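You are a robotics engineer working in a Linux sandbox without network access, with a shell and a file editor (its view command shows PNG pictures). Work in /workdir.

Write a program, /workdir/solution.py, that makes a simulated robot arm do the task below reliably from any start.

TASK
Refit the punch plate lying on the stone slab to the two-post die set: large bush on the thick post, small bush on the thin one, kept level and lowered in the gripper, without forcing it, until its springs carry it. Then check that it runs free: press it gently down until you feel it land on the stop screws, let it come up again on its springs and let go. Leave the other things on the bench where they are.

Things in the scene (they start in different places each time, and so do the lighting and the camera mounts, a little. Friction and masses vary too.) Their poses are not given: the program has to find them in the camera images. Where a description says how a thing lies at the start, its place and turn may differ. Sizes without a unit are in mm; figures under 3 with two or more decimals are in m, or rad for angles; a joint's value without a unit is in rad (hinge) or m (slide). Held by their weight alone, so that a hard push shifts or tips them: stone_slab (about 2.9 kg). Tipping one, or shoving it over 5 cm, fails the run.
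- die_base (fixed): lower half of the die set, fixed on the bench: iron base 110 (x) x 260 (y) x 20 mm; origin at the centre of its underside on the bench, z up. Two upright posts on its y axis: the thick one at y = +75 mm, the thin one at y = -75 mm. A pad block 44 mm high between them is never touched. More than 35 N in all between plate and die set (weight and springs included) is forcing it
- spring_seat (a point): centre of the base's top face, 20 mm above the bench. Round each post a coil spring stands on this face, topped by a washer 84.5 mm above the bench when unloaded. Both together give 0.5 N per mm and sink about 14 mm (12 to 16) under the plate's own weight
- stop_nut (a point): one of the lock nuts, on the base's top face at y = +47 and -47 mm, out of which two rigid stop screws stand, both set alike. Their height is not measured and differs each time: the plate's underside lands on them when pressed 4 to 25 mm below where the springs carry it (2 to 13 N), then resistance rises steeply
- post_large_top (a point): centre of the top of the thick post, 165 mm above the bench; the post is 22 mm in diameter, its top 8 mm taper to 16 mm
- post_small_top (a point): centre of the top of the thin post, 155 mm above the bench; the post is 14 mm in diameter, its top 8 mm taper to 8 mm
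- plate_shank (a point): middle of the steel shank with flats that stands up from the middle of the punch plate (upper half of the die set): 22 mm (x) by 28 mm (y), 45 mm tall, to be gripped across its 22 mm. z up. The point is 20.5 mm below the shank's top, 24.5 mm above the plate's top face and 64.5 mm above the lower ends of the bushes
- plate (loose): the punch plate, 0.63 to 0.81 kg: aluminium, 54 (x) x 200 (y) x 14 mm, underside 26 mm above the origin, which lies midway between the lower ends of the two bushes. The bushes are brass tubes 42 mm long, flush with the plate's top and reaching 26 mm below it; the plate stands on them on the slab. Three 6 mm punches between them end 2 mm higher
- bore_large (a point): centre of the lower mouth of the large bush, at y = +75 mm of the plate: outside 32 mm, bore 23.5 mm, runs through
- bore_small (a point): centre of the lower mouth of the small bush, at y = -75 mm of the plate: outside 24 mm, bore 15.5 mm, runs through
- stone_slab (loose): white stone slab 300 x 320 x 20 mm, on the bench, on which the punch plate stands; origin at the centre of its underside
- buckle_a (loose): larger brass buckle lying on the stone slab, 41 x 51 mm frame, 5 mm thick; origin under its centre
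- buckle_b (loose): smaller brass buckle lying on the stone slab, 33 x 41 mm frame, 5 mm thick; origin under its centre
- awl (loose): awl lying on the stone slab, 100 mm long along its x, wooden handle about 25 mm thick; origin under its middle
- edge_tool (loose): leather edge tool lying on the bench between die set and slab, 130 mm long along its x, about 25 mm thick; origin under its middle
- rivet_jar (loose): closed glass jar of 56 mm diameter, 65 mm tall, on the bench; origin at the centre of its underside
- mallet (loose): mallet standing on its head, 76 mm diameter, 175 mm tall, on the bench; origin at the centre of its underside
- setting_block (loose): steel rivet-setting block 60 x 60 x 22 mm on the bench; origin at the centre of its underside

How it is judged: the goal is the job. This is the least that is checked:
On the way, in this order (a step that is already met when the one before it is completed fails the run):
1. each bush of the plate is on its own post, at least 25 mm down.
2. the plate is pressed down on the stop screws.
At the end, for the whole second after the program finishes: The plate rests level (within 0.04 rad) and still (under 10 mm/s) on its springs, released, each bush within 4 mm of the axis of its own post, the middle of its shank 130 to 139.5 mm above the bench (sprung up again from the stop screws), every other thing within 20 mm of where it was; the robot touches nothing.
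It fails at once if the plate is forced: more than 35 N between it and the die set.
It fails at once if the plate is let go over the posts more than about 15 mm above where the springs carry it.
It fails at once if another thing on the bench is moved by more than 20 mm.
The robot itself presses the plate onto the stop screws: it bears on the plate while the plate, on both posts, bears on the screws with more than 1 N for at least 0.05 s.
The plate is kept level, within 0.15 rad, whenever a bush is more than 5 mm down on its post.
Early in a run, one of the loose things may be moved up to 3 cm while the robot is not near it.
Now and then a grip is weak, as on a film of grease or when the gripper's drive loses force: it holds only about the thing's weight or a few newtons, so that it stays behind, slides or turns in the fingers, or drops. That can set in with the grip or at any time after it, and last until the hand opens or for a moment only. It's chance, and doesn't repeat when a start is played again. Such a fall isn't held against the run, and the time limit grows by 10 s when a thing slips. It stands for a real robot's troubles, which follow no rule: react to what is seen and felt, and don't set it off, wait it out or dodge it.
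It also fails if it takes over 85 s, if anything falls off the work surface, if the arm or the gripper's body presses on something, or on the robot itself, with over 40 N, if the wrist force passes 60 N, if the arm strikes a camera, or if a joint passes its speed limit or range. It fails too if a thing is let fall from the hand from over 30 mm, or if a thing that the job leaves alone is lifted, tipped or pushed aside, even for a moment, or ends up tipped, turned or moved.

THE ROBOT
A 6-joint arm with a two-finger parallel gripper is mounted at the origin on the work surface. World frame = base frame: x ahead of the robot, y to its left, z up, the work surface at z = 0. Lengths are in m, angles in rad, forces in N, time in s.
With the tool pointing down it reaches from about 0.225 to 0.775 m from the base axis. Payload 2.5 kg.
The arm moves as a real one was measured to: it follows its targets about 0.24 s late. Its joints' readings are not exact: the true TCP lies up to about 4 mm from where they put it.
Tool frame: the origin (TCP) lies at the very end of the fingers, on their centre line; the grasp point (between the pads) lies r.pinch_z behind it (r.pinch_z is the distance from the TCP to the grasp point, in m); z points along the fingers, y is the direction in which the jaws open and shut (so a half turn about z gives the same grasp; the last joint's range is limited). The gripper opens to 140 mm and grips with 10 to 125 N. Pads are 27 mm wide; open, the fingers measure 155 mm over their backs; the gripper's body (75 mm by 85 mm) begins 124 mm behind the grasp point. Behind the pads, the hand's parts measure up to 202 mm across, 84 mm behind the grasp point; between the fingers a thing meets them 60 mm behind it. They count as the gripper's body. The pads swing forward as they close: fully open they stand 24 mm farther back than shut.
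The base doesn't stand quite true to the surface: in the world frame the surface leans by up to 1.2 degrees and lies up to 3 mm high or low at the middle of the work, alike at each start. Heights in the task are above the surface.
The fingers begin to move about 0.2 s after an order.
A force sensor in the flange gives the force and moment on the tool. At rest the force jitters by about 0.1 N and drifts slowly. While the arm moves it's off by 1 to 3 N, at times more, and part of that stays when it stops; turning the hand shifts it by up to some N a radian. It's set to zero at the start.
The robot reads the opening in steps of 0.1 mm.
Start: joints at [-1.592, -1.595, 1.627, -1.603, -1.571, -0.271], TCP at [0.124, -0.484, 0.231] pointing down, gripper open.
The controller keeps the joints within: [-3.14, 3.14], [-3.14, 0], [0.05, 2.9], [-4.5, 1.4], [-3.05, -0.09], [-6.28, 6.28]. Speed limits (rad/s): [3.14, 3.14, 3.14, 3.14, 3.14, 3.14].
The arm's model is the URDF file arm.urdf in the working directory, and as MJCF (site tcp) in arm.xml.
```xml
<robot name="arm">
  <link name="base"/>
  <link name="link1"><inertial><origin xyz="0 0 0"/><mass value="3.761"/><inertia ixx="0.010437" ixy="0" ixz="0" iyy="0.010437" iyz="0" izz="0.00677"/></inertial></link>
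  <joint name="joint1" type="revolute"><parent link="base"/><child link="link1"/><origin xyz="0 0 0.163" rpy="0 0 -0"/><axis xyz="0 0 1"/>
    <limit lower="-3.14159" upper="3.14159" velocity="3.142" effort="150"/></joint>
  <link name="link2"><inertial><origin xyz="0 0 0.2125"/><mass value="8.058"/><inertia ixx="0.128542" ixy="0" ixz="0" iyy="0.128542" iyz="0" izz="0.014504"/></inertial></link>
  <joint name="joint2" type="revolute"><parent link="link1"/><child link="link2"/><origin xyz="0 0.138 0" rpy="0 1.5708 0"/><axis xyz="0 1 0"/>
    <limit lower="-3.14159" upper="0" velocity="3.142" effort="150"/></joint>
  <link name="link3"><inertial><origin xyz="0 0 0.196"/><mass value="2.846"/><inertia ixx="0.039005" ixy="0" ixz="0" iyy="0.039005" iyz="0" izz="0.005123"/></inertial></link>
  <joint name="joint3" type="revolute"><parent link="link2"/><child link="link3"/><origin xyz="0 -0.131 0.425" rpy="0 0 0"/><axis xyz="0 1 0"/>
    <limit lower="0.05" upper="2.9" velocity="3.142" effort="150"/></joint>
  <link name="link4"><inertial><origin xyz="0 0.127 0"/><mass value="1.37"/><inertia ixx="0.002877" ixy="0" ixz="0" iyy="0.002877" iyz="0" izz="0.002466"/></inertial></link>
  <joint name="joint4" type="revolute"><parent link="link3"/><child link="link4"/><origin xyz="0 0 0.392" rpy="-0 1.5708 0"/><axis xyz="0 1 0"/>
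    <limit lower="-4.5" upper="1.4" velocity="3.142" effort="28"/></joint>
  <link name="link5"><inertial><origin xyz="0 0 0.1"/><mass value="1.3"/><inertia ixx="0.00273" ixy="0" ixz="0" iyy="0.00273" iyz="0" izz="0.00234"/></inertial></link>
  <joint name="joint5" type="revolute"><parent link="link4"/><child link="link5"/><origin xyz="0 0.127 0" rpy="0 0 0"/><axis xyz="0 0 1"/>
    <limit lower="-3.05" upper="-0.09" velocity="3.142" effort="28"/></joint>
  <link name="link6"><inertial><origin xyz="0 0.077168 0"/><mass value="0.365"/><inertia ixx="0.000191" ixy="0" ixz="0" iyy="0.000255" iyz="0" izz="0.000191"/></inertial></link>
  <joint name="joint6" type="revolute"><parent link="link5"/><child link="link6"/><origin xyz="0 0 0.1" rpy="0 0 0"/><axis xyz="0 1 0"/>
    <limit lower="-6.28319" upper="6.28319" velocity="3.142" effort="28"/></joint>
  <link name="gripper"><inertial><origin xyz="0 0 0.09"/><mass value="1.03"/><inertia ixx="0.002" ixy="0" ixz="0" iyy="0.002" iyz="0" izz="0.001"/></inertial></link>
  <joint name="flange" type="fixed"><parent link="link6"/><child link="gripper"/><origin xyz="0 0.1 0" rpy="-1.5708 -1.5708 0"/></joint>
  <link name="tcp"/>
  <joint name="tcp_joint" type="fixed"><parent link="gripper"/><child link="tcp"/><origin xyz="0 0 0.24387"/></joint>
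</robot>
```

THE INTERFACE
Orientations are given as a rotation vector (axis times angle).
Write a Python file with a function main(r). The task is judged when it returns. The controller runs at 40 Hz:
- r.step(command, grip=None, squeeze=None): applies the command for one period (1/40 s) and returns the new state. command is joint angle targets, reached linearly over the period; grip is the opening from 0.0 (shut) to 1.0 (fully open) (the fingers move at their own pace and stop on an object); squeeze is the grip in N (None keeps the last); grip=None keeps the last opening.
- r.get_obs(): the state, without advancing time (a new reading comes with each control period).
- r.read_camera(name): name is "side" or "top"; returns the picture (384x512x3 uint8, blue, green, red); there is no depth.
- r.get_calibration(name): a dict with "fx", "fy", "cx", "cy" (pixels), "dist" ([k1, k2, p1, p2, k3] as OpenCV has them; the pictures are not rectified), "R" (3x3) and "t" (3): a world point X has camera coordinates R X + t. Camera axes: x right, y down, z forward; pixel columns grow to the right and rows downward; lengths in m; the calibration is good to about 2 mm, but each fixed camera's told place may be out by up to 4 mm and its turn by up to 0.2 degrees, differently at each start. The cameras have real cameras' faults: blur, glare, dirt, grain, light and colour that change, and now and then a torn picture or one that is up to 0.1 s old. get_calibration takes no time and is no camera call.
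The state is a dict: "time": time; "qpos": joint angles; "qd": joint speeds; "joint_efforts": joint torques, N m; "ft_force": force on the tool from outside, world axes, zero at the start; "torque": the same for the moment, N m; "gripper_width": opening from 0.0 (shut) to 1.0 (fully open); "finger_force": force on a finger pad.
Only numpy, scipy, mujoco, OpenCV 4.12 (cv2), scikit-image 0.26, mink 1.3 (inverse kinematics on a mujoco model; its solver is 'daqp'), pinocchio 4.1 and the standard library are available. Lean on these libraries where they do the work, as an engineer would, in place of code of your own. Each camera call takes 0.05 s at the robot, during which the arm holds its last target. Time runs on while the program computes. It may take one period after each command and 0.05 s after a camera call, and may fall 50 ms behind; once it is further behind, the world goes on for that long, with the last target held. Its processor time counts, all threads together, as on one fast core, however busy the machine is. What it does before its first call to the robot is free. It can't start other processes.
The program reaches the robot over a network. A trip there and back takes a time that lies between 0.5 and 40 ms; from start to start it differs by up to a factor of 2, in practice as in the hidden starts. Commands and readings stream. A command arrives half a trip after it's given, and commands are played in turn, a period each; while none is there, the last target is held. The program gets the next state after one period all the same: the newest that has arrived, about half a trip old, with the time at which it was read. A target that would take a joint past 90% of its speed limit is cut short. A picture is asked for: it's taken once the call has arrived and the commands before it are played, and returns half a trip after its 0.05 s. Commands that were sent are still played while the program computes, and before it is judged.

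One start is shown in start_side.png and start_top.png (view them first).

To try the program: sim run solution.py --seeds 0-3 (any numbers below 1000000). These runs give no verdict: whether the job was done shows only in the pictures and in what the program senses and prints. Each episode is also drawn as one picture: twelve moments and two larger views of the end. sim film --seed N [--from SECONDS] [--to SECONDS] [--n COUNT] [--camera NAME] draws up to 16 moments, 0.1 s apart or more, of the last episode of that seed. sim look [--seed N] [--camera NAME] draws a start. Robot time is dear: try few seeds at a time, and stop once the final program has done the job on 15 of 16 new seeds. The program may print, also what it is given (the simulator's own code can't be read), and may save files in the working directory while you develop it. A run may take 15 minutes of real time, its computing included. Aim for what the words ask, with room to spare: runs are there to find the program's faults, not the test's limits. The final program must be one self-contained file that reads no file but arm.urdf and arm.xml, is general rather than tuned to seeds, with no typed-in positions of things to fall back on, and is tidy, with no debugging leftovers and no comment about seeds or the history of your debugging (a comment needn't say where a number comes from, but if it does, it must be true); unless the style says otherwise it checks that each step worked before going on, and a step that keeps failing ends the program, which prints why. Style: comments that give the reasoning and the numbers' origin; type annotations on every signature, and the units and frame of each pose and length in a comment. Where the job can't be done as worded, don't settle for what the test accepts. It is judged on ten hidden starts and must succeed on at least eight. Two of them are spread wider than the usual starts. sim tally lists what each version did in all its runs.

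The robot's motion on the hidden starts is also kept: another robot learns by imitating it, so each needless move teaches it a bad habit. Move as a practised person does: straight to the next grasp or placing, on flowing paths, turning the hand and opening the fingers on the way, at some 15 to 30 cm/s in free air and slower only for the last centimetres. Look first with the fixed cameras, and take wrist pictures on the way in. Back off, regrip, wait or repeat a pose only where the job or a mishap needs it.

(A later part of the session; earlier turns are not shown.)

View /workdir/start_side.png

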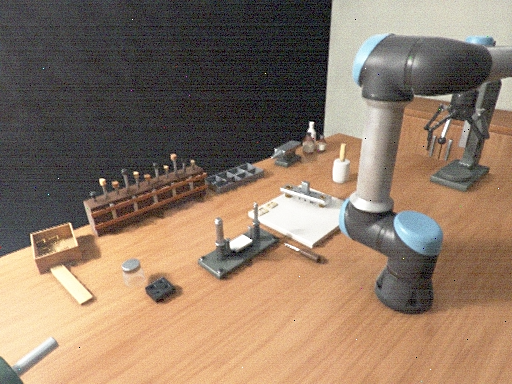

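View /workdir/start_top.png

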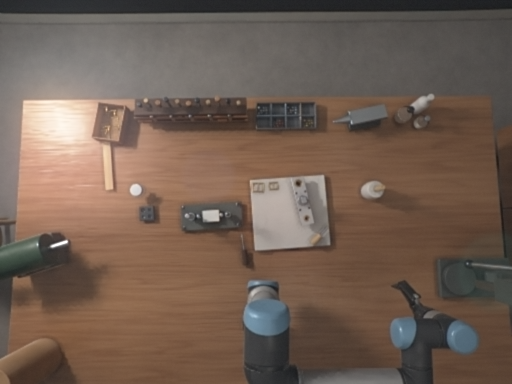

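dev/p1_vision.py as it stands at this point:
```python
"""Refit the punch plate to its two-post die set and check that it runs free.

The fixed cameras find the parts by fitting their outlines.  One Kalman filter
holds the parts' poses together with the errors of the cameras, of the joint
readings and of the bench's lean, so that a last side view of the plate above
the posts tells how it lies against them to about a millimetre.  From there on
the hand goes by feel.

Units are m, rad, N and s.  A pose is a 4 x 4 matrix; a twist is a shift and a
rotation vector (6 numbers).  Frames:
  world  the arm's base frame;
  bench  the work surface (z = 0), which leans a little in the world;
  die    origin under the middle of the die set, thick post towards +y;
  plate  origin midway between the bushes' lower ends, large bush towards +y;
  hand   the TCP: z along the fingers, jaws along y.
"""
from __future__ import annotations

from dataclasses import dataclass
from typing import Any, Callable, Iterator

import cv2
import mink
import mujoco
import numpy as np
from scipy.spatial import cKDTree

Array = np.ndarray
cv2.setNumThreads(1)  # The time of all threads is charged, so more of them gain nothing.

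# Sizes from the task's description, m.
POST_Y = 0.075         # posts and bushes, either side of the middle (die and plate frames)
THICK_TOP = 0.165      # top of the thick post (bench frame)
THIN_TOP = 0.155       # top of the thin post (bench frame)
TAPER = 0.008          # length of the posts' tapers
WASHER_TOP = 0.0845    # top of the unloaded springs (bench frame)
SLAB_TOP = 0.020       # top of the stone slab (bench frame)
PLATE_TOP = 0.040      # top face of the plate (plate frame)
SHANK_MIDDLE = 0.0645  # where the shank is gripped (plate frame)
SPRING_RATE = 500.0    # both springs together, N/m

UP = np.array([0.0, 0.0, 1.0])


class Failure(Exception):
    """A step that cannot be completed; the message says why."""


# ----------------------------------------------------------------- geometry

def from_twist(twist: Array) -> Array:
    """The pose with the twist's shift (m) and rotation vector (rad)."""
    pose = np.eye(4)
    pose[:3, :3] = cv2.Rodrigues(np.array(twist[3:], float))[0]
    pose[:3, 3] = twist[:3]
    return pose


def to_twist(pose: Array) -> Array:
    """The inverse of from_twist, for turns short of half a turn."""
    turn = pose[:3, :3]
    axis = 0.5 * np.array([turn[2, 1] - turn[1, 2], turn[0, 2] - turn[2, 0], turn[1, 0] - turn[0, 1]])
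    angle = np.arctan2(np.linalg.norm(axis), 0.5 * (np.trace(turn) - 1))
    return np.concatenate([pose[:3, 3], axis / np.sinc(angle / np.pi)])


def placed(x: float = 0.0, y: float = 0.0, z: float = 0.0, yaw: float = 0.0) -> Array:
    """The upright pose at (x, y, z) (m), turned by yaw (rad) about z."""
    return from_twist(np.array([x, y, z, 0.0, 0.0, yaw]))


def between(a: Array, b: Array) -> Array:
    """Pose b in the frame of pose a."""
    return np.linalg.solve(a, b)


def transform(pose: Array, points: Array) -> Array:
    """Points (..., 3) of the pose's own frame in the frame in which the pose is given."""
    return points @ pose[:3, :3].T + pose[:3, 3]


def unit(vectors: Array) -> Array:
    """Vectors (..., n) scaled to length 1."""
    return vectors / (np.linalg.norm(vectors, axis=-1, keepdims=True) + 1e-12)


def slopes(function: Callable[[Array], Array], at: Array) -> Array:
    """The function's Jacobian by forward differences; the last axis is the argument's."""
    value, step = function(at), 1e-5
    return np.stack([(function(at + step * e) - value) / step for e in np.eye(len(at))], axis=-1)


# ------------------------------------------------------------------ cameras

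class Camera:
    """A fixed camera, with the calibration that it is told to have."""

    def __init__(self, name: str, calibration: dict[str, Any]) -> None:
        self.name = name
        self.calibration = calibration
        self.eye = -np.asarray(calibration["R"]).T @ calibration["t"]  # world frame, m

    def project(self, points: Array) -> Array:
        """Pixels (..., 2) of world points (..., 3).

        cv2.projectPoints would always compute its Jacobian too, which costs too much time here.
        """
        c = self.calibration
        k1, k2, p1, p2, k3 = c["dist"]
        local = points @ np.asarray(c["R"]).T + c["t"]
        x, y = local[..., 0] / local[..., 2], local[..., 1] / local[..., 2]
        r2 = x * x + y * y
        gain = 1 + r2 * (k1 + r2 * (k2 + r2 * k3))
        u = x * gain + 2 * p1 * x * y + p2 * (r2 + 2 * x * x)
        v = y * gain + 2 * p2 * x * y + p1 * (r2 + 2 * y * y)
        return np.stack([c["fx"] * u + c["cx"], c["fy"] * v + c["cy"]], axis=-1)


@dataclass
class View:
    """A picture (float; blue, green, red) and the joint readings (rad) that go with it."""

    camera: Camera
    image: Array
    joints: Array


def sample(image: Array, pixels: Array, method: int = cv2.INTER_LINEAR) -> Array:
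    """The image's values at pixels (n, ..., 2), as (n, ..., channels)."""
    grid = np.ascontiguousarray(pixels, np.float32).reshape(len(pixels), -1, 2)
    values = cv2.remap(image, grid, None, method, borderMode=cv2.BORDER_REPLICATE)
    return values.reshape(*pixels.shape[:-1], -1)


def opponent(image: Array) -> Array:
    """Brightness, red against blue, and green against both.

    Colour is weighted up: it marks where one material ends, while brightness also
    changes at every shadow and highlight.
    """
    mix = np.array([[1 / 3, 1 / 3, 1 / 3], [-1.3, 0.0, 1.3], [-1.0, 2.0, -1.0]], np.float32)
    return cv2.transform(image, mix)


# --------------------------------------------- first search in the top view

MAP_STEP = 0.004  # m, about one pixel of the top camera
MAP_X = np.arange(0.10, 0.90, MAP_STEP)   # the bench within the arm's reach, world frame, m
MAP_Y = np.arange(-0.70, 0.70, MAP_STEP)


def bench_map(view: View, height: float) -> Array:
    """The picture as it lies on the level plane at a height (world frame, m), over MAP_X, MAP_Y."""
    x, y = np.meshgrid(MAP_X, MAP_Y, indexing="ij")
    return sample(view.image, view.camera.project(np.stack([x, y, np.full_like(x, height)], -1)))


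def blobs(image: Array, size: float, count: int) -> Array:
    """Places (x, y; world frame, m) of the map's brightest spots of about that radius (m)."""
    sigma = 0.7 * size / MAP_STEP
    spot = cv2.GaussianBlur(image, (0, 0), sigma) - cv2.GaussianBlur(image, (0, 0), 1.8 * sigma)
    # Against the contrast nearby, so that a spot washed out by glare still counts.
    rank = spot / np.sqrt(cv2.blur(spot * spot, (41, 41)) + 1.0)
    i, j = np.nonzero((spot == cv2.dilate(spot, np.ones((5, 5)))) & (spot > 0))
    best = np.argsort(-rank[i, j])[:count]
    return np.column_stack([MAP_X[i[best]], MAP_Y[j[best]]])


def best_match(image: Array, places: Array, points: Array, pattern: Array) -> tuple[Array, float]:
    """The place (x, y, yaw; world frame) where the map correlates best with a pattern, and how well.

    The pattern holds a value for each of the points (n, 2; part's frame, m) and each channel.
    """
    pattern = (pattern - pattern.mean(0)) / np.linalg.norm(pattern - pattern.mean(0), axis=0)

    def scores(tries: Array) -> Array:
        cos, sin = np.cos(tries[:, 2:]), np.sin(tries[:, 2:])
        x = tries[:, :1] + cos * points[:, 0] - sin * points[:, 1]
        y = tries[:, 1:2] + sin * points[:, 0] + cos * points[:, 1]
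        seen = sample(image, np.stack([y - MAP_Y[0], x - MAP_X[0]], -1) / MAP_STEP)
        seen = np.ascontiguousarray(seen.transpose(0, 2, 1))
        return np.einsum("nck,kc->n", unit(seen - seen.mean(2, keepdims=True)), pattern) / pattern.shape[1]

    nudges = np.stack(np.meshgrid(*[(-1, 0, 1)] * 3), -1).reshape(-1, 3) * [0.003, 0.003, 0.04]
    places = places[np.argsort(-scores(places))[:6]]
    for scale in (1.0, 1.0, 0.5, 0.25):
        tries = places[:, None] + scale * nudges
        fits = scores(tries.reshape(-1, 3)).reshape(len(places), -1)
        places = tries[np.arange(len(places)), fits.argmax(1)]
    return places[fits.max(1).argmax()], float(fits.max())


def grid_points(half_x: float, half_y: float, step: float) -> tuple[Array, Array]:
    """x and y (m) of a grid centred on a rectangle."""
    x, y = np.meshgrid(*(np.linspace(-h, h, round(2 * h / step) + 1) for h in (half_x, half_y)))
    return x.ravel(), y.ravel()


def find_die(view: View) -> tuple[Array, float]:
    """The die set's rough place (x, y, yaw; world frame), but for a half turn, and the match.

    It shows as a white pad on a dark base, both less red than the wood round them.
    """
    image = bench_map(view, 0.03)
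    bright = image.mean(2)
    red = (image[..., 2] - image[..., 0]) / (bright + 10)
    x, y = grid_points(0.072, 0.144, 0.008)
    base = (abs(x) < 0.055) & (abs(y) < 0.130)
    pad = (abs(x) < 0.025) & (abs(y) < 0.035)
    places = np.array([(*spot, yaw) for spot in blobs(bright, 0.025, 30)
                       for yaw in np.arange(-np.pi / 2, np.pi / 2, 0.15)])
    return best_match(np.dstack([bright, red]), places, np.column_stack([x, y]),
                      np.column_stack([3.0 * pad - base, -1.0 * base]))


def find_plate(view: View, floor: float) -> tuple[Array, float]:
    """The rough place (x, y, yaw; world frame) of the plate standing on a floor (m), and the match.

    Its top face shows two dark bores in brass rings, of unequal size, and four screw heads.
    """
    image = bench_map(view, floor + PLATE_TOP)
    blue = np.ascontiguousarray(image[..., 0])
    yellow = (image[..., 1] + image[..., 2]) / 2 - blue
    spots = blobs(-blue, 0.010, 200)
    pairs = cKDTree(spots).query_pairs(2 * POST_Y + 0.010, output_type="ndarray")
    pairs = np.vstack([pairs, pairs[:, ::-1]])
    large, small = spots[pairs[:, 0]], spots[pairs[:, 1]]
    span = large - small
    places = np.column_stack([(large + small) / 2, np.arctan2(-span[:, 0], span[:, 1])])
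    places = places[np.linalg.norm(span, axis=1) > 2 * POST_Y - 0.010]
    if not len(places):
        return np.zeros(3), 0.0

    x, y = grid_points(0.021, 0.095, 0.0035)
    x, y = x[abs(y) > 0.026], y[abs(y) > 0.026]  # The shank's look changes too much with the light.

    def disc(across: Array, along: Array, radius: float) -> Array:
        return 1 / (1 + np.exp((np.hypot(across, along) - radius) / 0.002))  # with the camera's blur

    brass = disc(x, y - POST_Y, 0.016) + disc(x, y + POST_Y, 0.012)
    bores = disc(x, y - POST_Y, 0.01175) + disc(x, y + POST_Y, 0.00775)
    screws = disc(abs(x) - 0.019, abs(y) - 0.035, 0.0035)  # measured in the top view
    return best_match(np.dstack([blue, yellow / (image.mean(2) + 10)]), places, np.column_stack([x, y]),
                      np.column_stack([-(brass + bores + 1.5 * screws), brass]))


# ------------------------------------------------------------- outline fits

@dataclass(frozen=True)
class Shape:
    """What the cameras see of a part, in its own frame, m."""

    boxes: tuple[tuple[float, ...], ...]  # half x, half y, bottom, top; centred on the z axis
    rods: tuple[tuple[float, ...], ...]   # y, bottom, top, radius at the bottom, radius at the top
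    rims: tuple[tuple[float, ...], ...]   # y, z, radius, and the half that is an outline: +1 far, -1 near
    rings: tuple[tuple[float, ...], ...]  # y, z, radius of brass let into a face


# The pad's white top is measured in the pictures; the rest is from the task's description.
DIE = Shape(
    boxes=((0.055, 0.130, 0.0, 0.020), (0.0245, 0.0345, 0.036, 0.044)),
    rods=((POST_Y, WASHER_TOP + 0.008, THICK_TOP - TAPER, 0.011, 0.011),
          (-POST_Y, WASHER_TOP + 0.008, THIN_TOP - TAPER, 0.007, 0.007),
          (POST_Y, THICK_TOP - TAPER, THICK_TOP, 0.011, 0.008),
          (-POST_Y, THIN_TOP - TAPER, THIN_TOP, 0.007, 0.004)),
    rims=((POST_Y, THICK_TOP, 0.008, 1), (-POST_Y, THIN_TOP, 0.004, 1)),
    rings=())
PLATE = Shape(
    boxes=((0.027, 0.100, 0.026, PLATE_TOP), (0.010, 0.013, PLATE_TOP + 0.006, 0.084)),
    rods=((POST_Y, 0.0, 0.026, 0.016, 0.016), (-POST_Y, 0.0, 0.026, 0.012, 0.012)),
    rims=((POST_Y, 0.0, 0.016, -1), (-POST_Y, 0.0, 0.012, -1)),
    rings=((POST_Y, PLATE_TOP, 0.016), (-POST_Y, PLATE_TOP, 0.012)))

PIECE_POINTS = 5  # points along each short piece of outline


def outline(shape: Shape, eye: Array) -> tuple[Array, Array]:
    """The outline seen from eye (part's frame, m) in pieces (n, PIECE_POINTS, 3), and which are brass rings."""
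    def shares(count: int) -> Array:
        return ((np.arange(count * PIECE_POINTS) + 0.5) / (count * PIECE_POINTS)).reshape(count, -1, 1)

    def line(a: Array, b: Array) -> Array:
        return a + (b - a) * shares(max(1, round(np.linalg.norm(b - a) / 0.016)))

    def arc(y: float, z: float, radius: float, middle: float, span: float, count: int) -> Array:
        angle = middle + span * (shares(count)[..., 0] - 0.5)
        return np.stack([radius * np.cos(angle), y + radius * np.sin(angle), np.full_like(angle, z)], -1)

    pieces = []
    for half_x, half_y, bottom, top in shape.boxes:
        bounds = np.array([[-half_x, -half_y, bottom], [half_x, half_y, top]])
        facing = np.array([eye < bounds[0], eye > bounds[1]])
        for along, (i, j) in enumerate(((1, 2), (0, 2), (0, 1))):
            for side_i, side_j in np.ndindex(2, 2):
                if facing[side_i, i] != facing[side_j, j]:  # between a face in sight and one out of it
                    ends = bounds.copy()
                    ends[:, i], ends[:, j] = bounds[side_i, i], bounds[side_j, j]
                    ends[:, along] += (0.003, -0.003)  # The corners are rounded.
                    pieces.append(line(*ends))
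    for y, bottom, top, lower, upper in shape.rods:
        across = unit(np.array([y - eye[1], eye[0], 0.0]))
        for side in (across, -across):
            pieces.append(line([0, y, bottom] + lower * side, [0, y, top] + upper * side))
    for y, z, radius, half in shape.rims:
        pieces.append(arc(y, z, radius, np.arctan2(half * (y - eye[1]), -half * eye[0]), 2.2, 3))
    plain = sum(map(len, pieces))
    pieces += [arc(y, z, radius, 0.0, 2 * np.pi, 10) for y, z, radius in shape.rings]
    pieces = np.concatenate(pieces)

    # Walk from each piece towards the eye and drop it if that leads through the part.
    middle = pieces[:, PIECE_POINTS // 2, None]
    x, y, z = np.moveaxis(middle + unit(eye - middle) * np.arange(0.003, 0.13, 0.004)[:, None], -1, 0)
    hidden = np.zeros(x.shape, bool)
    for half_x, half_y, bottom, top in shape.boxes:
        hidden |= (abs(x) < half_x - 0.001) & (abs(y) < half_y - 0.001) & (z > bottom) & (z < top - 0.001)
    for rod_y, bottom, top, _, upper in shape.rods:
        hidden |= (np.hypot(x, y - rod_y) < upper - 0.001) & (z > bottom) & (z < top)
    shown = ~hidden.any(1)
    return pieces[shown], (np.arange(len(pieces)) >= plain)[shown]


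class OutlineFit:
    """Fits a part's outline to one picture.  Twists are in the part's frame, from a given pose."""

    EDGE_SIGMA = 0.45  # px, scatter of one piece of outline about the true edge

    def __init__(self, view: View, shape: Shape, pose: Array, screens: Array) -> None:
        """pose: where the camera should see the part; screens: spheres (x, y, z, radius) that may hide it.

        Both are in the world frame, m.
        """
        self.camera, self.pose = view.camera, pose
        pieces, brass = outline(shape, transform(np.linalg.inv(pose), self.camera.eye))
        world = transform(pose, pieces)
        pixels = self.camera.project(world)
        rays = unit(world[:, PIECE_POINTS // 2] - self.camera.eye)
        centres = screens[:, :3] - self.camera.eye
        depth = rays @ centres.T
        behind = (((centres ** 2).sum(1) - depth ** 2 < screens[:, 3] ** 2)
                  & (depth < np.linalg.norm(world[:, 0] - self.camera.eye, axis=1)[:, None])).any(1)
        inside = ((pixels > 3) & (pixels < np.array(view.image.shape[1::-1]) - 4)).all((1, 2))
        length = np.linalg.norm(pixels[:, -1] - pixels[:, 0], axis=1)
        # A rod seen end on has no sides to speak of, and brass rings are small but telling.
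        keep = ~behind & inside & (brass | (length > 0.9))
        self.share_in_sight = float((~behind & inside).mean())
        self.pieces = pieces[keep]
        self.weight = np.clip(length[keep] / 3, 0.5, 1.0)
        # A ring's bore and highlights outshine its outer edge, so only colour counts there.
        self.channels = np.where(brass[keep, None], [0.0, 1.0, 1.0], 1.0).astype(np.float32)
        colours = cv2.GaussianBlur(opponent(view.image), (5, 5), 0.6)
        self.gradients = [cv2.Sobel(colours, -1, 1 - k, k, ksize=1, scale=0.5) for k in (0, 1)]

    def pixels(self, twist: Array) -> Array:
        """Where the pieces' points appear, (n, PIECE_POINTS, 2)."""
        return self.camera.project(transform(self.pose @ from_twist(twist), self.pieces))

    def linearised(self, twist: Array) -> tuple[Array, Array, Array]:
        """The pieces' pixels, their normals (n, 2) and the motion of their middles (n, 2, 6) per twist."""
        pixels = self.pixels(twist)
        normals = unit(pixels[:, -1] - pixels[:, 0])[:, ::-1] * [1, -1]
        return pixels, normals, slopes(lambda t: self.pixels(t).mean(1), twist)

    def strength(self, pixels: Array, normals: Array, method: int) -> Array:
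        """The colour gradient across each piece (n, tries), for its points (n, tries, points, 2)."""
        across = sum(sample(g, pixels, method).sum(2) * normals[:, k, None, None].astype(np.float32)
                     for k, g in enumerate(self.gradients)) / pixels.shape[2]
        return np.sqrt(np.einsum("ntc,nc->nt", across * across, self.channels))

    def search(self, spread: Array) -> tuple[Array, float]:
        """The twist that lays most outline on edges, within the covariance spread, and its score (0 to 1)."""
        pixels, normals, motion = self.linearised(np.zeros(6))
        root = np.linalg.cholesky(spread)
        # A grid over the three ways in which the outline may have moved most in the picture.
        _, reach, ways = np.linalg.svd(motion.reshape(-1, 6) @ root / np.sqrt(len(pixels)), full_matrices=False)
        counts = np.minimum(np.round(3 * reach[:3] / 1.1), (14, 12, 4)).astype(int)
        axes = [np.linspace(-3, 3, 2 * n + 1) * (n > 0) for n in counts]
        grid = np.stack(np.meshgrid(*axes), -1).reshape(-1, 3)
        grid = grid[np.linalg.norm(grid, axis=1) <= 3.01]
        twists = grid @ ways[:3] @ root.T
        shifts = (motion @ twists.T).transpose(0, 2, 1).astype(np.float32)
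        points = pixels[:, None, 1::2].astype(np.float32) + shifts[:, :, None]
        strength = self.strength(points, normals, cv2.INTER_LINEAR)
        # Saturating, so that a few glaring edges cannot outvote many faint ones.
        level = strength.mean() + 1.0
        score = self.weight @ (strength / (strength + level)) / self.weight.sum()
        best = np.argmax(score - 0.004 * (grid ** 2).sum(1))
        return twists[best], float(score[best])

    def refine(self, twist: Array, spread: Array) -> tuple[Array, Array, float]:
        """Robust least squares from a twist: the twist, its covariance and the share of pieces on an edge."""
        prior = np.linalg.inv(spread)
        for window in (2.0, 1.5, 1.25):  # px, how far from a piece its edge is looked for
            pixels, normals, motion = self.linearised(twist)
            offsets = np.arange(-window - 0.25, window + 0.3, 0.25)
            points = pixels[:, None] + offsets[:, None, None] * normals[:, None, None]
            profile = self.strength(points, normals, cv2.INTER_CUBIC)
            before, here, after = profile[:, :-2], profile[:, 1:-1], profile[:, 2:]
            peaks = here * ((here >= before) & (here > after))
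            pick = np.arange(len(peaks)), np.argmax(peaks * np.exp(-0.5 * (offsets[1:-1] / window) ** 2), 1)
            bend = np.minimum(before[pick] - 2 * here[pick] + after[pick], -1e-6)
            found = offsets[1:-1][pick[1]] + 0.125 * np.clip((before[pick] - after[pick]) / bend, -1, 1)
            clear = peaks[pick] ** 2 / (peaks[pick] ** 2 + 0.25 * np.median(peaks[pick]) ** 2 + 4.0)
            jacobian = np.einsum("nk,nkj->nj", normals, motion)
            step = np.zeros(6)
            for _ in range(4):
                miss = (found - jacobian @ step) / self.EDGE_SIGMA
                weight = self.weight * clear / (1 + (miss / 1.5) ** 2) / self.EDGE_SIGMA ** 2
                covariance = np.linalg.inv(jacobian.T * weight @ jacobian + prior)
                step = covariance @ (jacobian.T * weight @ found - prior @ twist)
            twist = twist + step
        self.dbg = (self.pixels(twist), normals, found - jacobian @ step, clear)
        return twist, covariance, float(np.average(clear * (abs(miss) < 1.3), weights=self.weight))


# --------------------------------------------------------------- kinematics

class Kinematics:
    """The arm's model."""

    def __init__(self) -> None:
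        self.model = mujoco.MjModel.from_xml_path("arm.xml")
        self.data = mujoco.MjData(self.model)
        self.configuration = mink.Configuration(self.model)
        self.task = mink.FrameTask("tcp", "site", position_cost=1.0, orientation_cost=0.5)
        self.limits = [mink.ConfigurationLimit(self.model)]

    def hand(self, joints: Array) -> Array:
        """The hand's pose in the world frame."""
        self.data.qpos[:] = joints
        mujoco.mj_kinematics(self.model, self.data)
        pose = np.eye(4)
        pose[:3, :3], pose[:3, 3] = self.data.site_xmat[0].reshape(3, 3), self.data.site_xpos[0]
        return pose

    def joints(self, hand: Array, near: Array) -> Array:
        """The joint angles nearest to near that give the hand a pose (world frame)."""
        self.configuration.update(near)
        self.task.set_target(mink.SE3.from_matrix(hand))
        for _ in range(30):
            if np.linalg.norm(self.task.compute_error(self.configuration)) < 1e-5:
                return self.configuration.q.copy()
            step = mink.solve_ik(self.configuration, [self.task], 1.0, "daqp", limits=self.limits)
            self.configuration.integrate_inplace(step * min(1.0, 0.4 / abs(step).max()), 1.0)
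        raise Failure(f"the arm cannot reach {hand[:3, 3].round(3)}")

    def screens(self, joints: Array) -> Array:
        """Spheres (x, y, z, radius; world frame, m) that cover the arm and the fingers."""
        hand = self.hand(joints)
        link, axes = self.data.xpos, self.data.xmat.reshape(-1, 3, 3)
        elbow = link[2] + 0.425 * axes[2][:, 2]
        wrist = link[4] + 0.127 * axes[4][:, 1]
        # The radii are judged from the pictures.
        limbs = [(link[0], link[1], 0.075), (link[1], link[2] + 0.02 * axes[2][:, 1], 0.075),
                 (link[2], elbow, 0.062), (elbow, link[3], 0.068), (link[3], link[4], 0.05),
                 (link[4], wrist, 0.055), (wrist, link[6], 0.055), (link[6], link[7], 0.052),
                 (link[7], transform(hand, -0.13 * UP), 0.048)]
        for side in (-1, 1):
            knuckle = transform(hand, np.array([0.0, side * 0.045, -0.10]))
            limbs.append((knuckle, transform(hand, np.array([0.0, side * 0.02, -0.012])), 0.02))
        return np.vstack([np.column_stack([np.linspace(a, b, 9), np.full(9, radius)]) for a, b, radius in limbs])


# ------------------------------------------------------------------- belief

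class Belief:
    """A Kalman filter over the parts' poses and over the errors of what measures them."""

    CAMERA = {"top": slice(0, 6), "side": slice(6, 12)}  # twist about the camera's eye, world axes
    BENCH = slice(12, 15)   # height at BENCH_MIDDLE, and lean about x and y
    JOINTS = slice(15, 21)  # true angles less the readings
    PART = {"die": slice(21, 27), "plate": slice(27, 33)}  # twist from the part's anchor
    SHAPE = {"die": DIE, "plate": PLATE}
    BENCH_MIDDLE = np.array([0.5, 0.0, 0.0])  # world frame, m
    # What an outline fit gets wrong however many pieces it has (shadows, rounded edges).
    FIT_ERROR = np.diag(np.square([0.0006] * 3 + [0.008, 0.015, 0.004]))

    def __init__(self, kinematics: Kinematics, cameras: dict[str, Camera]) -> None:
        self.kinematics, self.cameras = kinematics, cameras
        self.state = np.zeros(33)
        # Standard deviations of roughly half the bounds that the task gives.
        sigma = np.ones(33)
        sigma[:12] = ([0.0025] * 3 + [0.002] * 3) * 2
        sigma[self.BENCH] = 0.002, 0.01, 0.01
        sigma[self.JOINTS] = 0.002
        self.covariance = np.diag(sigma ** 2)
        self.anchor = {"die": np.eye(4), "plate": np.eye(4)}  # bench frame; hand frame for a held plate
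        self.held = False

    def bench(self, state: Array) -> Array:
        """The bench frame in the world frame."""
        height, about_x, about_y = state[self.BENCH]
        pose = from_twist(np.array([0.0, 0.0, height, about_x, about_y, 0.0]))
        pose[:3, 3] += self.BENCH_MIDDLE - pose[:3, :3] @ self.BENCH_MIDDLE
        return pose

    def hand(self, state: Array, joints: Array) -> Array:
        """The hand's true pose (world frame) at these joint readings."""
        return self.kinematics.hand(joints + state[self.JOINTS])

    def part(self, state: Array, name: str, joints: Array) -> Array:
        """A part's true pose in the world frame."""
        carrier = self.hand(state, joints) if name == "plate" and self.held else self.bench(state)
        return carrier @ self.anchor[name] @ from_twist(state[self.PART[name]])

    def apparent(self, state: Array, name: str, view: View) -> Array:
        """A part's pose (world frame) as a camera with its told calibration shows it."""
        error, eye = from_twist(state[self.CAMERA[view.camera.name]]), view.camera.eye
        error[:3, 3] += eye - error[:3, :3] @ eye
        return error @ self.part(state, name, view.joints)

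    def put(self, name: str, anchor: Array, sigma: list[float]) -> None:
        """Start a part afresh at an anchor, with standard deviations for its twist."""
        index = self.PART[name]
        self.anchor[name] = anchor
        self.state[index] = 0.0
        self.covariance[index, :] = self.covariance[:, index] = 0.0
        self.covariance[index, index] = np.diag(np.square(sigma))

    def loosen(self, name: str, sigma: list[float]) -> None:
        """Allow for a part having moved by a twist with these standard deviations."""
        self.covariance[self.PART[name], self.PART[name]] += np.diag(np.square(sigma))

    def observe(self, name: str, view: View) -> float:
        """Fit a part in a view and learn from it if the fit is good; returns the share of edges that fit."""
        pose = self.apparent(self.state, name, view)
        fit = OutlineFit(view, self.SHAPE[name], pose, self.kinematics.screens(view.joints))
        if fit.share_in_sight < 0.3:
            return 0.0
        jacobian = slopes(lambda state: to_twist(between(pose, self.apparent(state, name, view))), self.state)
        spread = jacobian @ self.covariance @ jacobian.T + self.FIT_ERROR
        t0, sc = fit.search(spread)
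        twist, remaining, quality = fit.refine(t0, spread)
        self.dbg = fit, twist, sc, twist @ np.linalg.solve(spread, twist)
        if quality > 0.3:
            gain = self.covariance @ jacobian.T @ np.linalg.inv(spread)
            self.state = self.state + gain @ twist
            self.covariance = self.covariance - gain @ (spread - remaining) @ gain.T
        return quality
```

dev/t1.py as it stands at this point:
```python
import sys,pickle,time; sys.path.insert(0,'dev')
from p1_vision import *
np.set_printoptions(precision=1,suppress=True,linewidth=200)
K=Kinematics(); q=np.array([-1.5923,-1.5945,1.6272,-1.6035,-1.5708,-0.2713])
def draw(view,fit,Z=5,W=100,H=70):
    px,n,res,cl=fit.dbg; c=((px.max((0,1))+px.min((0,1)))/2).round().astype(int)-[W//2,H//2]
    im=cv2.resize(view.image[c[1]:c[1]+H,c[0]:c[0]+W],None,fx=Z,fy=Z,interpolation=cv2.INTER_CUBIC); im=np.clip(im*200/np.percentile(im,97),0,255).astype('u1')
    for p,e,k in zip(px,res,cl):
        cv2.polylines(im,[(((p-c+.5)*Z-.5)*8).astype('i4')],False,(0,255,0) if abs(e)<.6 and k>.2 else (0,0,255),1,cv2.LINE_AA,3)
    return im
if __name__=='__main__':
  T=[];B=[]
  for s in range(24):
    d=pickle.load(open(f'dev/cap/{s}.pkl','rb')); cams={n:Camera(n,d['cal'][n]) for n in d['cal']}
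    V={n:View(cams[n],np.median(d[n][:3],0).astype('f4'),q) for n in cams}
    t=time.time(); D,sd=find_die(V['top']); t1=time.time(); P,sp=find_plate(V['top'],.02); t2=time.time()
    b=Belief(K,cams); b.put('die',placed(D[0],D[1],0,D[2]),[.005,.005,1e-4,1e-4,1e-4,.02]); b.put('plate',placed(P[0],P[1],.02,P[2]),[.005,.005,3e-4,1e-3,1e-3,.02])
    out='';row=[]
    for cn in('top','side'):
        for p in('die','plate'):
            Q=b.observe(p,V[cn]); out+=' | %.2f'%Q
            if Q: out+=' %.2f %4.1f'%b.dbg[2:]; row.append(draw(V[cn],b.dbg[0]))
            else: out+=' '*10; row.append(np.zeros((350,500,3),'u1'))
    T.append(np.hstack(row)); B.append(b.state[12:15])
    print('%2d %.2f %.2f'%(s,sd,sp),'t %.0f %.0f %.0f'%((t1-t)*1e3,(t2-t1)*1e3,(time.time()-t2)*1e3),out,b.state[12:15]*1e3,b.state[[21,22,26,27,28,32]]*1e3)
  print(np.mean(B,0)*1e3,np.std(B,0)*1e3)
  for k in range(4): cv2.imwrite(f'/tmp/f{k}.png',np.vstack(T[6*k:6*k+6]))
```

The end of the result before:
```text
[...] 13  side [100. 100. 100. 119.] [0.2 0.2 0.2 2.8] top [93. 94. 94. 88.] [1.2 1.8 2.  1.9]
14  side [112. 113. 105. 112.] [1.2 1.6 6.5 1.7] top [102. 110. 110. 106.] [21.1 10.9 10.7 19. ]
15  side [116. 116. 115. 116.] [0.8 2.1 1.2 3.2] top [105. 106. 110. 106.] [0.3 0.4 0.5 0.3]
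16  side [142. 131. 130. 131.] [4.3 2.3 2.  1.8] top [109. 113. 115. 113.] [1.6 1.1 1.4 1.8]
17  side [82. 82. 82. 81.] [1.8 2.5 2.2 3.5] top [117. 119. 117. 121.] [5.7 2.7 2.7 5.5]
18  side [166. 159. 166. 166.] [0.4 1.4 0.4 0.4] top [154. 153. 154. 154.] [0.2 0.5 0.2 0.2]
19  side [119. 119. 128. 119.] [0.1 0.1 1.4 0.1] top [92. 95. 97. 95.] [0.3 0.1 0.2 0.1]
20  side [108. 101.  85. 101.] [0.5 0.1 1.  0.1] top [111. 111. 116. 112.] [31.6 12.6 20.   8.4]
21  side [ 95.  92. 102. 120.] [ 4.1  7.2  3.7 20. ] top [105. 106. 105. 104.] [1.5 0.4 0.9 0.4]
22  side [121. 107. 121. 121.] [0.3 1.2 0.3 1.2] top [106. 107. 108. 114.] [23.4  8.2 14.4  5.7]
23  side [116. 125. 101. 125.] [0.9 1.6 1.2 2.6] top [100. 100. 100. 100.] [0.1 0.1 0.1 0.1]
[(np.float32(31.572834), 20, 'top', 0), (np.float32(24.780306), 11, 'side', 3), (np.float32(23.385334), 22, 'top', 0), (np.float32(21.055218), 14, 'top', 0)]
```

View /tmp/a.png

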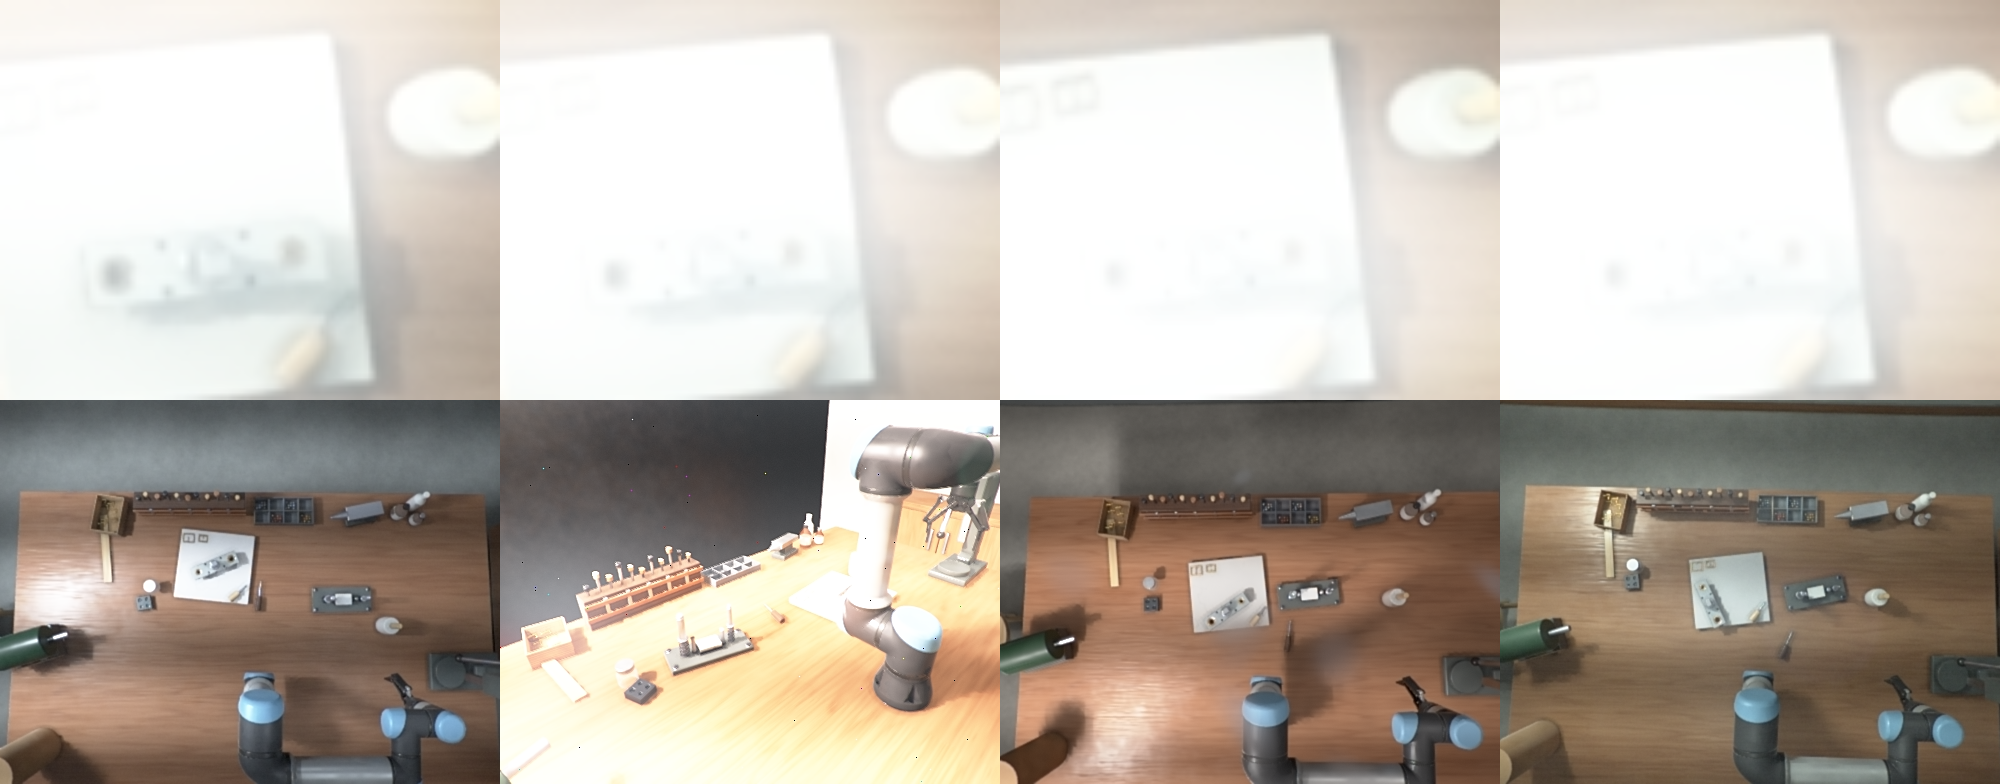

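```bash
cd /workdir; python - <<'E'
s=open('dev/p1_vision.py').read()
s=s[:s.index('    def observe(')]
s=s.replace("""        self.held = False

""","""        self.held = False
        # Both parts look nearly the same end for end: this sums up the evidence against the half turn.
        self.vote = {"die": 0.0, "plate": 0.0}

""").replace("        self.dbg = (self.pixels(twist), normals, found - jacobian @ step, clear)\n","        self.dbg = (self.pixels(twist), normals, found - jacobian @ step, clear)\n")
s+='''    def turn_round(self, name: str) -> None:
        """Take a part to lie end for end."""
        signs = np.ones(len(self.state))
        signs[self.PART[name]] = -1, -1, 1, -1, -1, 1
        self.anchor[name] = self.anchor[name] @ placed(yaw=np.pi)
        self.state = self.state * signs
        self.covariance = self.covariance * np.outer(signs, signs)
        self.vote[name] = -self.vote[name]

    def take_hold(self, joints: Array) -> None:
        """The plate passes into the hand, whose jaws centre the shank and square it."""
        def in_hand(state: Array) -> Array:
            return between(self.hand(state, joints), self.part(state, "plate", joints))

        square = grip_frame(in_hand(self.state)[1, 0] > 0)

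        def carried_over(state: Array) -> Array:
            state = state.copy()
            state[self.PART["plate"]] = to_twist(between(square, in_hand(state))) * [0, 1, 1, 1, 0, 0]
            return state

        jacobian = slopes(carried_over, self.state)
        self.state = carried_over(self.state)
        self.covariance = jacobian @ self.covariance @ jacobian.T
        self.anchor["plate"], self.held = square, True
        self.loosen("plate", [0.0004, 0.0004, 0.0004, 0.004, 0.004, 0.003])

    def observe(self, name: str, view: View, upset: list[float] | None = None) -> Sighting:
        """Fit a part in a view, and learn from the fit if it is good.

        upset holds standard deviations for a twist by which the part may have been moved
        unnoticed; that is believed only if it fits the picture clearly better.
        """
        screens = self.kinematics.screens(view.joints)
        pose = self.apparent(self.state, name, view)
        fit = OutlineFit(view, self.SHAPE[name], pose, screens)
        if fit.share_in_sight < 0.4:
            return Sighting(0.0, False)
        jacobian = slopes(lambda state: to_twist(between(pose, self.apparent(state, name, view))), self.state)
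        spread = jacobian @ self.covariance @ jacobian.T + self.FIT_ERROR
        twist, remaining, quality = fit.refine(fit.search(spread), spread)
        moved = False
        self.dbg = [fit, fit.dbg, fit.share_in_sight, quality, fit.score(twist), twist @ np.linalg.solve(spread, twist)]
        if upset is not None:
            wide = spread + np.diag(np.square(upset))
            other = fit.refine(fit.search(wide), wide)
            moved = fit.score(other[0]) > fit.score(twist) + 0.03 and other[2] > 0.35
            self.dbg += [other[2], fit.score(other[0]), other[0]]
            if moved:
                self.loosen(name, upset)
                spread, (twist, remaining, quality) = wide, other
        sighting = Sighting(quality, moved)
        if sighting.good:
            gain = self.covariance @ jacobian.T @ np.linalg.inv(spread)
            self.state = self.state + gain @ twist
            self.covariance = self.covariance - gain @ (spread - remaining) @ gain.T
            pose = pose @ from_twist(twist)
            as_is, turned = (OutlineFit(view, self.SHAPE[name], p, screens).score(np.zeros(6))
                             for p in (pose, pose @ placed(yaw=np.pi)))
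            self.vote[name] += as_is - turned
            self.dbg += [as_is - turned]
            if self.vote[name] < 0:
                self.turn_round(name)
        return sighting
'''
s=s.replace('''class Belief:''','''def grip_frame(same_way: bool) -> Array:
    """The plate's pose in the hand frame when gripped as meant; its x runs with the hand's y or against it."""
    pose = np.eye(4)
    pose[:3, :3] = [[0, 1, 0], [1, 0, 0], [0, 0, -1]]
    pose[2, 3] = SHANK_MIDDLE - PINCH
    return pose if same_way else pose @ placed(yaw=np.pi)


@dataclass
class Sighting:
    """The outcome of looking for a part."""

    quality: float  # share of its outline that lies on edges
    moved: bool     # it was not where it had been believed to be

    @property
    def good(self) -> bool:
        return self.quality > 0.3


class Belief:''')
s=s.replace("SPRING_RATE =","PINCH = 0.0188         # from the TCP back to the middle of the pads (r.pinch_z)\nSPRING_RATE =")
s=s.replace('''    joints: Array


def sample''','''    joints: Array

    @cached_property
    def gradients(self) -> list[Array]:
        """The opponent colours' slopes along the columns and along the rows, per px."""
        colours = cv2.GaussianBlur(opponent(self.image), (5, 5), 0.6)
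        return [cv2.Sobel(colours, -1, 1 - k, k, ksize=1, scale=0.5) for k in (0, 1)]


def sample''').replace("from typing","from functools import cached_property\nfrom typing")
s=s.replace('''        colours = cv2.GaussianBlur(opponent(view.image), (5, 5), 0.6)
        self.gradients = [cv2.Sobel(colours, -1, 1 - k, k, ksize=1, scale=0.5) for k in (0, 1)]
''','''        self.gradients = view.gradients
        # The usual gradient round the part, against which an edge's strength is judged.
        low, high = (np.clip(f(pixels, (0, 1)).astype(int) + pad, 0, [510, 382]) for f, pad in ((np.min, -3), (np.max, 4)))
        patch = np.s_[low[1]:high[1] + 1, low[0]:high[0] + 1]
        self.level = 1.0 + float(np.mean([np.linalg.norm(g[patch], axis=2) for g in self.gradients]))
''')
a=s.index('    def search(');b=s.index('    def refine(')
s=s[:a]+'''    def merit(self, strength: Array) -> Array:
        """Scores (0 to 1) from strengths (n, tries); saturating, so that glaring edges cannot outvote faint ones."""
        return self.weight @ (strength / (strength + self.level)) / self.weight.sum()

    def score(self, twist: Array) -> float:
        """How well the outline lies on edges, 0 to 1."""
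        pixels = self.pixels(twist)
        return float(self.merit(self.strength(pixels[:, None], self.normals(pixels), cv2.INTER_LINEAR))[0])

    def search(self, spread: Array) -> Array:
        """The twist within the covariance spread that scores best, to about a pixel."""
        pixels, normals, motion = self.linearised(np.zeros(6))
        root = np.linalg.cholesky(spread)
        # A grid over the three ways in which the outline may have moved most in the picture.
        _, reach, ways = np.linalg.svd(motion.reshape(-1, 6) @ root / np.sqrt(len(pixels)), full_matrices=False)
        counts = np.minimum(np.round(3 * reach[:3] / 1.1), (14, 12, 5)).astype(int)
        axes = [np.linspace(-3, 3, 2 * n + 1) * (n > 0) for n in counts]
        grid = np.stack(np.meshgrid(*axes), -1).reshape(-1, 3)
        grid = grid[np.linalg.norm(grid, axis=1) <= 3.01]
        twists = grid @ ways[:3] @ root.T
        shifts = (motion @ twists.T).transpose(0, 2, 1).astype(np.float32)
        points = pixels[:, None, PIECE_POINTS // 2, None].astype(np.float32) + shifts[:, :, None]
        scores = self.merit(self.strength(points, normals, cv2.INTER_LINEAR))
        return twists[np.argmax(scores - 0.004 * (grid ** 2).sum(1))]

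'''+s[b:]
s=s.replace('''    def linearised(''','''    @staticmethod
    def normals(pixels: Array) -> Array:
        """The directions (n, 2) across the pieces in the picture."""
        return unit(pixels[:, -1] - pixels[:, 0])[:, ::-1] * [1, -1]

    def linearised(''').replace('''        normals = unit(pixels[:, -1] - pixels[:, 0])[:, ::-1] * [1, -1]
        return pixels, normals, slopes''','''        return pixels, self.normals(pixels), slopes''')
# end-for-end margin of the first search
s=s.replace('''    return best_match(np.dstack([blue, yellow / (image.mean(2) + 10)]), places, np.column_stack([x, y]),
                      np.column_stack([-(brass + bores + 1.5 * screws), brass]))''','''    return best_match(np.dstack([blue, yellow / (image.mean(2) + 10)]), places, np.column_stack([x, y]),
                      np.column_stack([-(brass + bores + 1.5 * screws), brass]))''')
s=s.replace('''    return places[fits.max(1).argmax()], float(fits.max())''','''    best = places[fits.max(1).argmax()]
    return Match(best, float(fits.max()), float(fits.max() - scores(best + [0, 0, np.pi] + 0.25 * nudges).max()))''')
s=s.replace('''def best_match(image: Array, places: Array, points: Array, pattern: Array) -> tuple[Array, float]:
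    """The place (x, y, yaw; world frame) where the map correlates best with a pattern, and how well.''','''@dataclass
class Match:
    """Where a pattern was found on the map."""

    place: Array   # x, y (world frame, m) and yaw (rad)
    score: float   # correlation, at most 1
    margin: float  # how much worse the pattern correlates there end for end


def best_match(image: Array, places: Array, points: Array, pattern: Array) -> Match:
    """The best match of a pattern with the map near any of the places (x, y, yaw; world frame).''')
s=s.replace('''def find_die(view: View) -> tuple[Array, float]:
    """The die set's rough place (x, y, yaw; world frame), but for a half turn, and the match.''','''def find_die(view: View) -> Match:
    """Search the top view for the die set.''').replace('''def find_plate(view: View, floor: float) -> tuple[Array, float]:
    """The rough place (x, y, yaw; world frame) of the plate standing on a floor (m), and the match.''','''def find_plate(view: View, floor: float) -> Match:
    """Search the top view for the plate, upright on a floor of that height (world frame, m).''').replace("return np.zeros(3), 0.0","return Match(np.zeros(3), 0.0, 0.0)")
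open('dev/p1_vision.py','w').write(s)
t=open('dev/t1.py').read()
t=t[:t.index("if __name__")].replace("def draw(view,fit,","def draw(view,dbg,").replace("=fit.dbg","=dbg")+'''
if __name__=='__main__':
  np.set_printoptions(precision=2)
  for s in range(24):
    d=pickle.load(open(f'dev/cap/{s}.pkl','rb')); cams={n:Camera(n,d['cal'][n]) for n in d['cal']}
    V={n:View(cams[n],np.mean(d[n][:3],0).astype('f4'),q) for n in cams}
    md=find_die(V['top']); mp=find_plate(V['top'],.02); D,P=md.place,mp.place
    b=Belief(K,cams); b.put('die',placed(D[0],D[1],0,D[2]),[.005,.005,1e-4,1e-4,1e-4,.02]); b.put('plate',placed(P[0],P[1],.02,P[2]),[.005,.005,3e-4,1e-3,1e-3,.02])
    b.vote={'die':1,'plate':1};out=''
    for cn in('top','side'):
        for p in('die','plate'):
            S=b.observe(p,V[cn]); out+=' | %.2f %6.3f'%(S.quality,b.dbg[-1] if S.good else 0)
    import copy
    for k in range(3):
        c=copy.copy(b); c.anchor=dict(b.anchor); c.covariance=b.covariance.copy(); sh=[(0,0,0),(.0,.025,.0),(.02,-.02,.15)][k]; c.anchor['plate']=b.anchor['plate']@placed(sh[0],sh[1],0,sh[2])
        t=time.time(); S=c.observe('plate',View(cams['side'],d['side'][3].astype('f4'),q),[.013,.013,0,0,0,.08]); t=time.time()-t
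        out+=' || %d %.2f %.2f %4.1f'%(S.moved,c.dbg[4],c.dbg[7] if len(c.dbg)>7 else 0,1e3*np.linalg.norm((c.part(c.state,'plate',q)-b.part(b.state,'plate',q))[:3,3]))
    print('%2d %.2f %.2f %.2f'%(s,md.score,mp.score,mp.margin),out,'%.0f'%(t*1e3))
'''
open('dev/t1.py','w').write(t)
E
OMP_NUM_THREADS=1 python dev/t1.py
```

```text
 0 0.78 0.92 0.11  | 0.59  0.002 | 0.58  0.011 | 0.72  0.045 | 0.68  0.008 || 0 0.63 0.63  0.1 || 1 0.49 0.63  1.4 || 1 0.44 0.63  0.3 20
 1 0.79 0.95 0.14  | 0.68  0.005 | 0.55  0.006 | 0.54  0.056 | 0.73  0.025 || 0 0.67 0.67  0.8 || 1 0.39 0.67  1.0 || 1 0.35 0.66  1.5 21
 2 0.82 0.89 0.10  | 0.67  0.003 | 0.53  0.006 | 0.64  0.038 | 0.61  0.004 || 0 0.65 0.65  0.2 || 1 0.52 0.66  0.3 || 1 0.40 0.64  1.2 19
 3 0.81 0.93 0.14  | 0.62  0.011 | 0.54  0.006 | 0.55  0.025 | 0.61  0.016 || 0 0.61 0.61  0.7 || 1 0.49 0.60  0.6 || 1 0.40 0.63  0.5 22
 4 0.82 0.93 0.14  | 0.62  0.002 | 0.58  0.007 | 0.67  0.030 | 0.65  0.018 || 0 0.59 0.59  0.4 || 1 0.43 0.59  2.4 || 1 0.43 0.58  2.4 19
 5 0.78 0.83 0.10  | 0.72  0.005 | 0.54  0.002 | 0.61  0.036 | 0.68  0.006 || 0 0.63 0.64  0.3 || 1 0.51 0.62  1.1 || 1 0.43 0.65  0.5 20
 6 0.80 0.89 0.18  | 0.73  0.005 | 0.65  0.010 | 0.69  0.036 | 0.61  0.018 || 0 0.62 0.63  0.1 || 1 0.49 0.62  1.6 || 1 0.32 0.63  0.9 19
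 7 0.83 0.79 0.07  | 0.66  0.011 | 0.38  0.011 | 0.68  0.016 | 0.65  0.023 || 0 0.69 0.69  0.6 || 1 0.47 0.69  0.5 || 1 0.44 0.67  1.0 21
 8 0.76 0.94 0.16  | 0.73  0.007 | 0.52  0.009 | 0.60  0.038 | 0.63  0.012 || 0 0.64 0.64  0.6 || 1 0.46 0.65  1.3 || 1 0.40 0.63  2.3 19
 9 0.79 0.86 0.09  | 0.70  0.013 | 0.42  0.007 | 0.65  0.030 | 0.58  0.020 || 0 0.63 0.63  0.6 || 1 0.50 0.65  0.7 || 1 0.32 0.62  0.6 20
10 0.82 0.92 0.14  | 0.71  0.001 | 0.50  0.009 | 0.73  0.044 | 0.40 -0.003 || 0 0.64 0.64  0.7 || 1 0.59 0.66  4.4 || 1 0.39 0.63  0.9 18
11 0.75 0.66 0.02  | 0.67  0.012 | 0.31  0.009 | 0.65  0.041 | 0.00  0.000 || 0 0.79 0.00  0.0 || 0 0.79 0.00 25.0 || 0 0.79 0.00 28.8 3
12 0.77 0.91 0.09  | 0.66  0.005 | 0.48  0.008 | 0.58  0.043 | 0.68  0.025 || 0 0.65 0.65  0.2 || 1 0.46 0.65  1.0 || 1 0.47 0.65  0.3 20
13 0.82 0.84 0.10  | 0.57  0.010 | 0.54  0.007 | 0.62  0.026 | 0.76  0.022 || 0 0.69 0.69  0.2 || 1 0.47 0.69  0.4 || 1 0.43 0.70  0.7 20
14 0.80 0.90 0.09  | 0.67  0.003 | 0.60  0.004 | 0.65  0.029 | 0.70  0.017 || 0 0.67 0.67  0.5 || 1 0.43 0.68  0.3 || 1 0.38 0.66  0.3 20
15 0.78 0.91 0.15  | 0.78  0.011 | 0.62  0.013 | 0.67  0.040 | 0.59  0.015 || 0 0.64 0.64  0.3 || 1 0.55 0.65  0.5 || 1 0.46 0.63  1.1 19
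16 0.79 0.91 0.08  | 0.65 -0.001 | 0.52  0.008 | 0.66  0.032 | 0.50  0.004 || 0 0.68 0.68  0.5 || 1 0.43 0.67  0.8 || 1 0.36 0.67  0.5 21
17 0.81 0.86 0.18  | 0.74  0.004 | 0.52  0.009 | 0.68  0.046 | 0.61  0.009 || 0 0.57 0.57  0.1 || 1 0.43 0.57  1.1 || 1 0.35 0.55  2.1 19
18 0.80 0.88 0.11  | 0.57  0.013 | 0.45  0.008 | 0.70  0.027 | 0.53  0.005 || 0 0.66 0.66  0.1 || 1 0.56 0.65  0.6 || 1 0.42 0.64  0.7 19
19 0.84 0.85 0.17  | 0.78  0.012 | 0.66  0.013 | 0.72  0.032 | 0.63  0.003 || 0 0.67 0.67  0.1 || 1 0.50 0.67  0.3 || 1 0.34 0.68  0.6 26
20 0.80 0.86 0.17  | 0.72 -0.001 | 0.62  0.006 | 0.58  0.015 | 0.66  0.014 || 0 0.65 0.65  0.2 || 1 0.49 0.64  0.8 || 1 0.37 0.65  0.5 19
21 0.77 0.89 0.08  | 0.57  0.004 | 0.47  0.010 | 0.71  0.045 | 0.62  0.015 || 0 0.59 0.59  0.1 || 1 0.44 0.58  1.3 || 1 0.44 0.61  0.7 18
22 0.79 0.83 0.08  | 0.75  0.010 | 0.46  0.007 | 0.64  0.022 | 0.61  0.020 || 0 0.69 0.69  0.5 || 1 0.53 0.70  0.3 || 1 0.30 0.69  0.8 22
23 0.81 0.85 0.09  | 0.76  0.009 | 0.52  0.006 | 0.73  0.037 | 0.68  0.005 || 0 0.64 0.64  0.3 || 1 0.48 0.64  0.5 || 1 0.35 0.63  1.4 19
```

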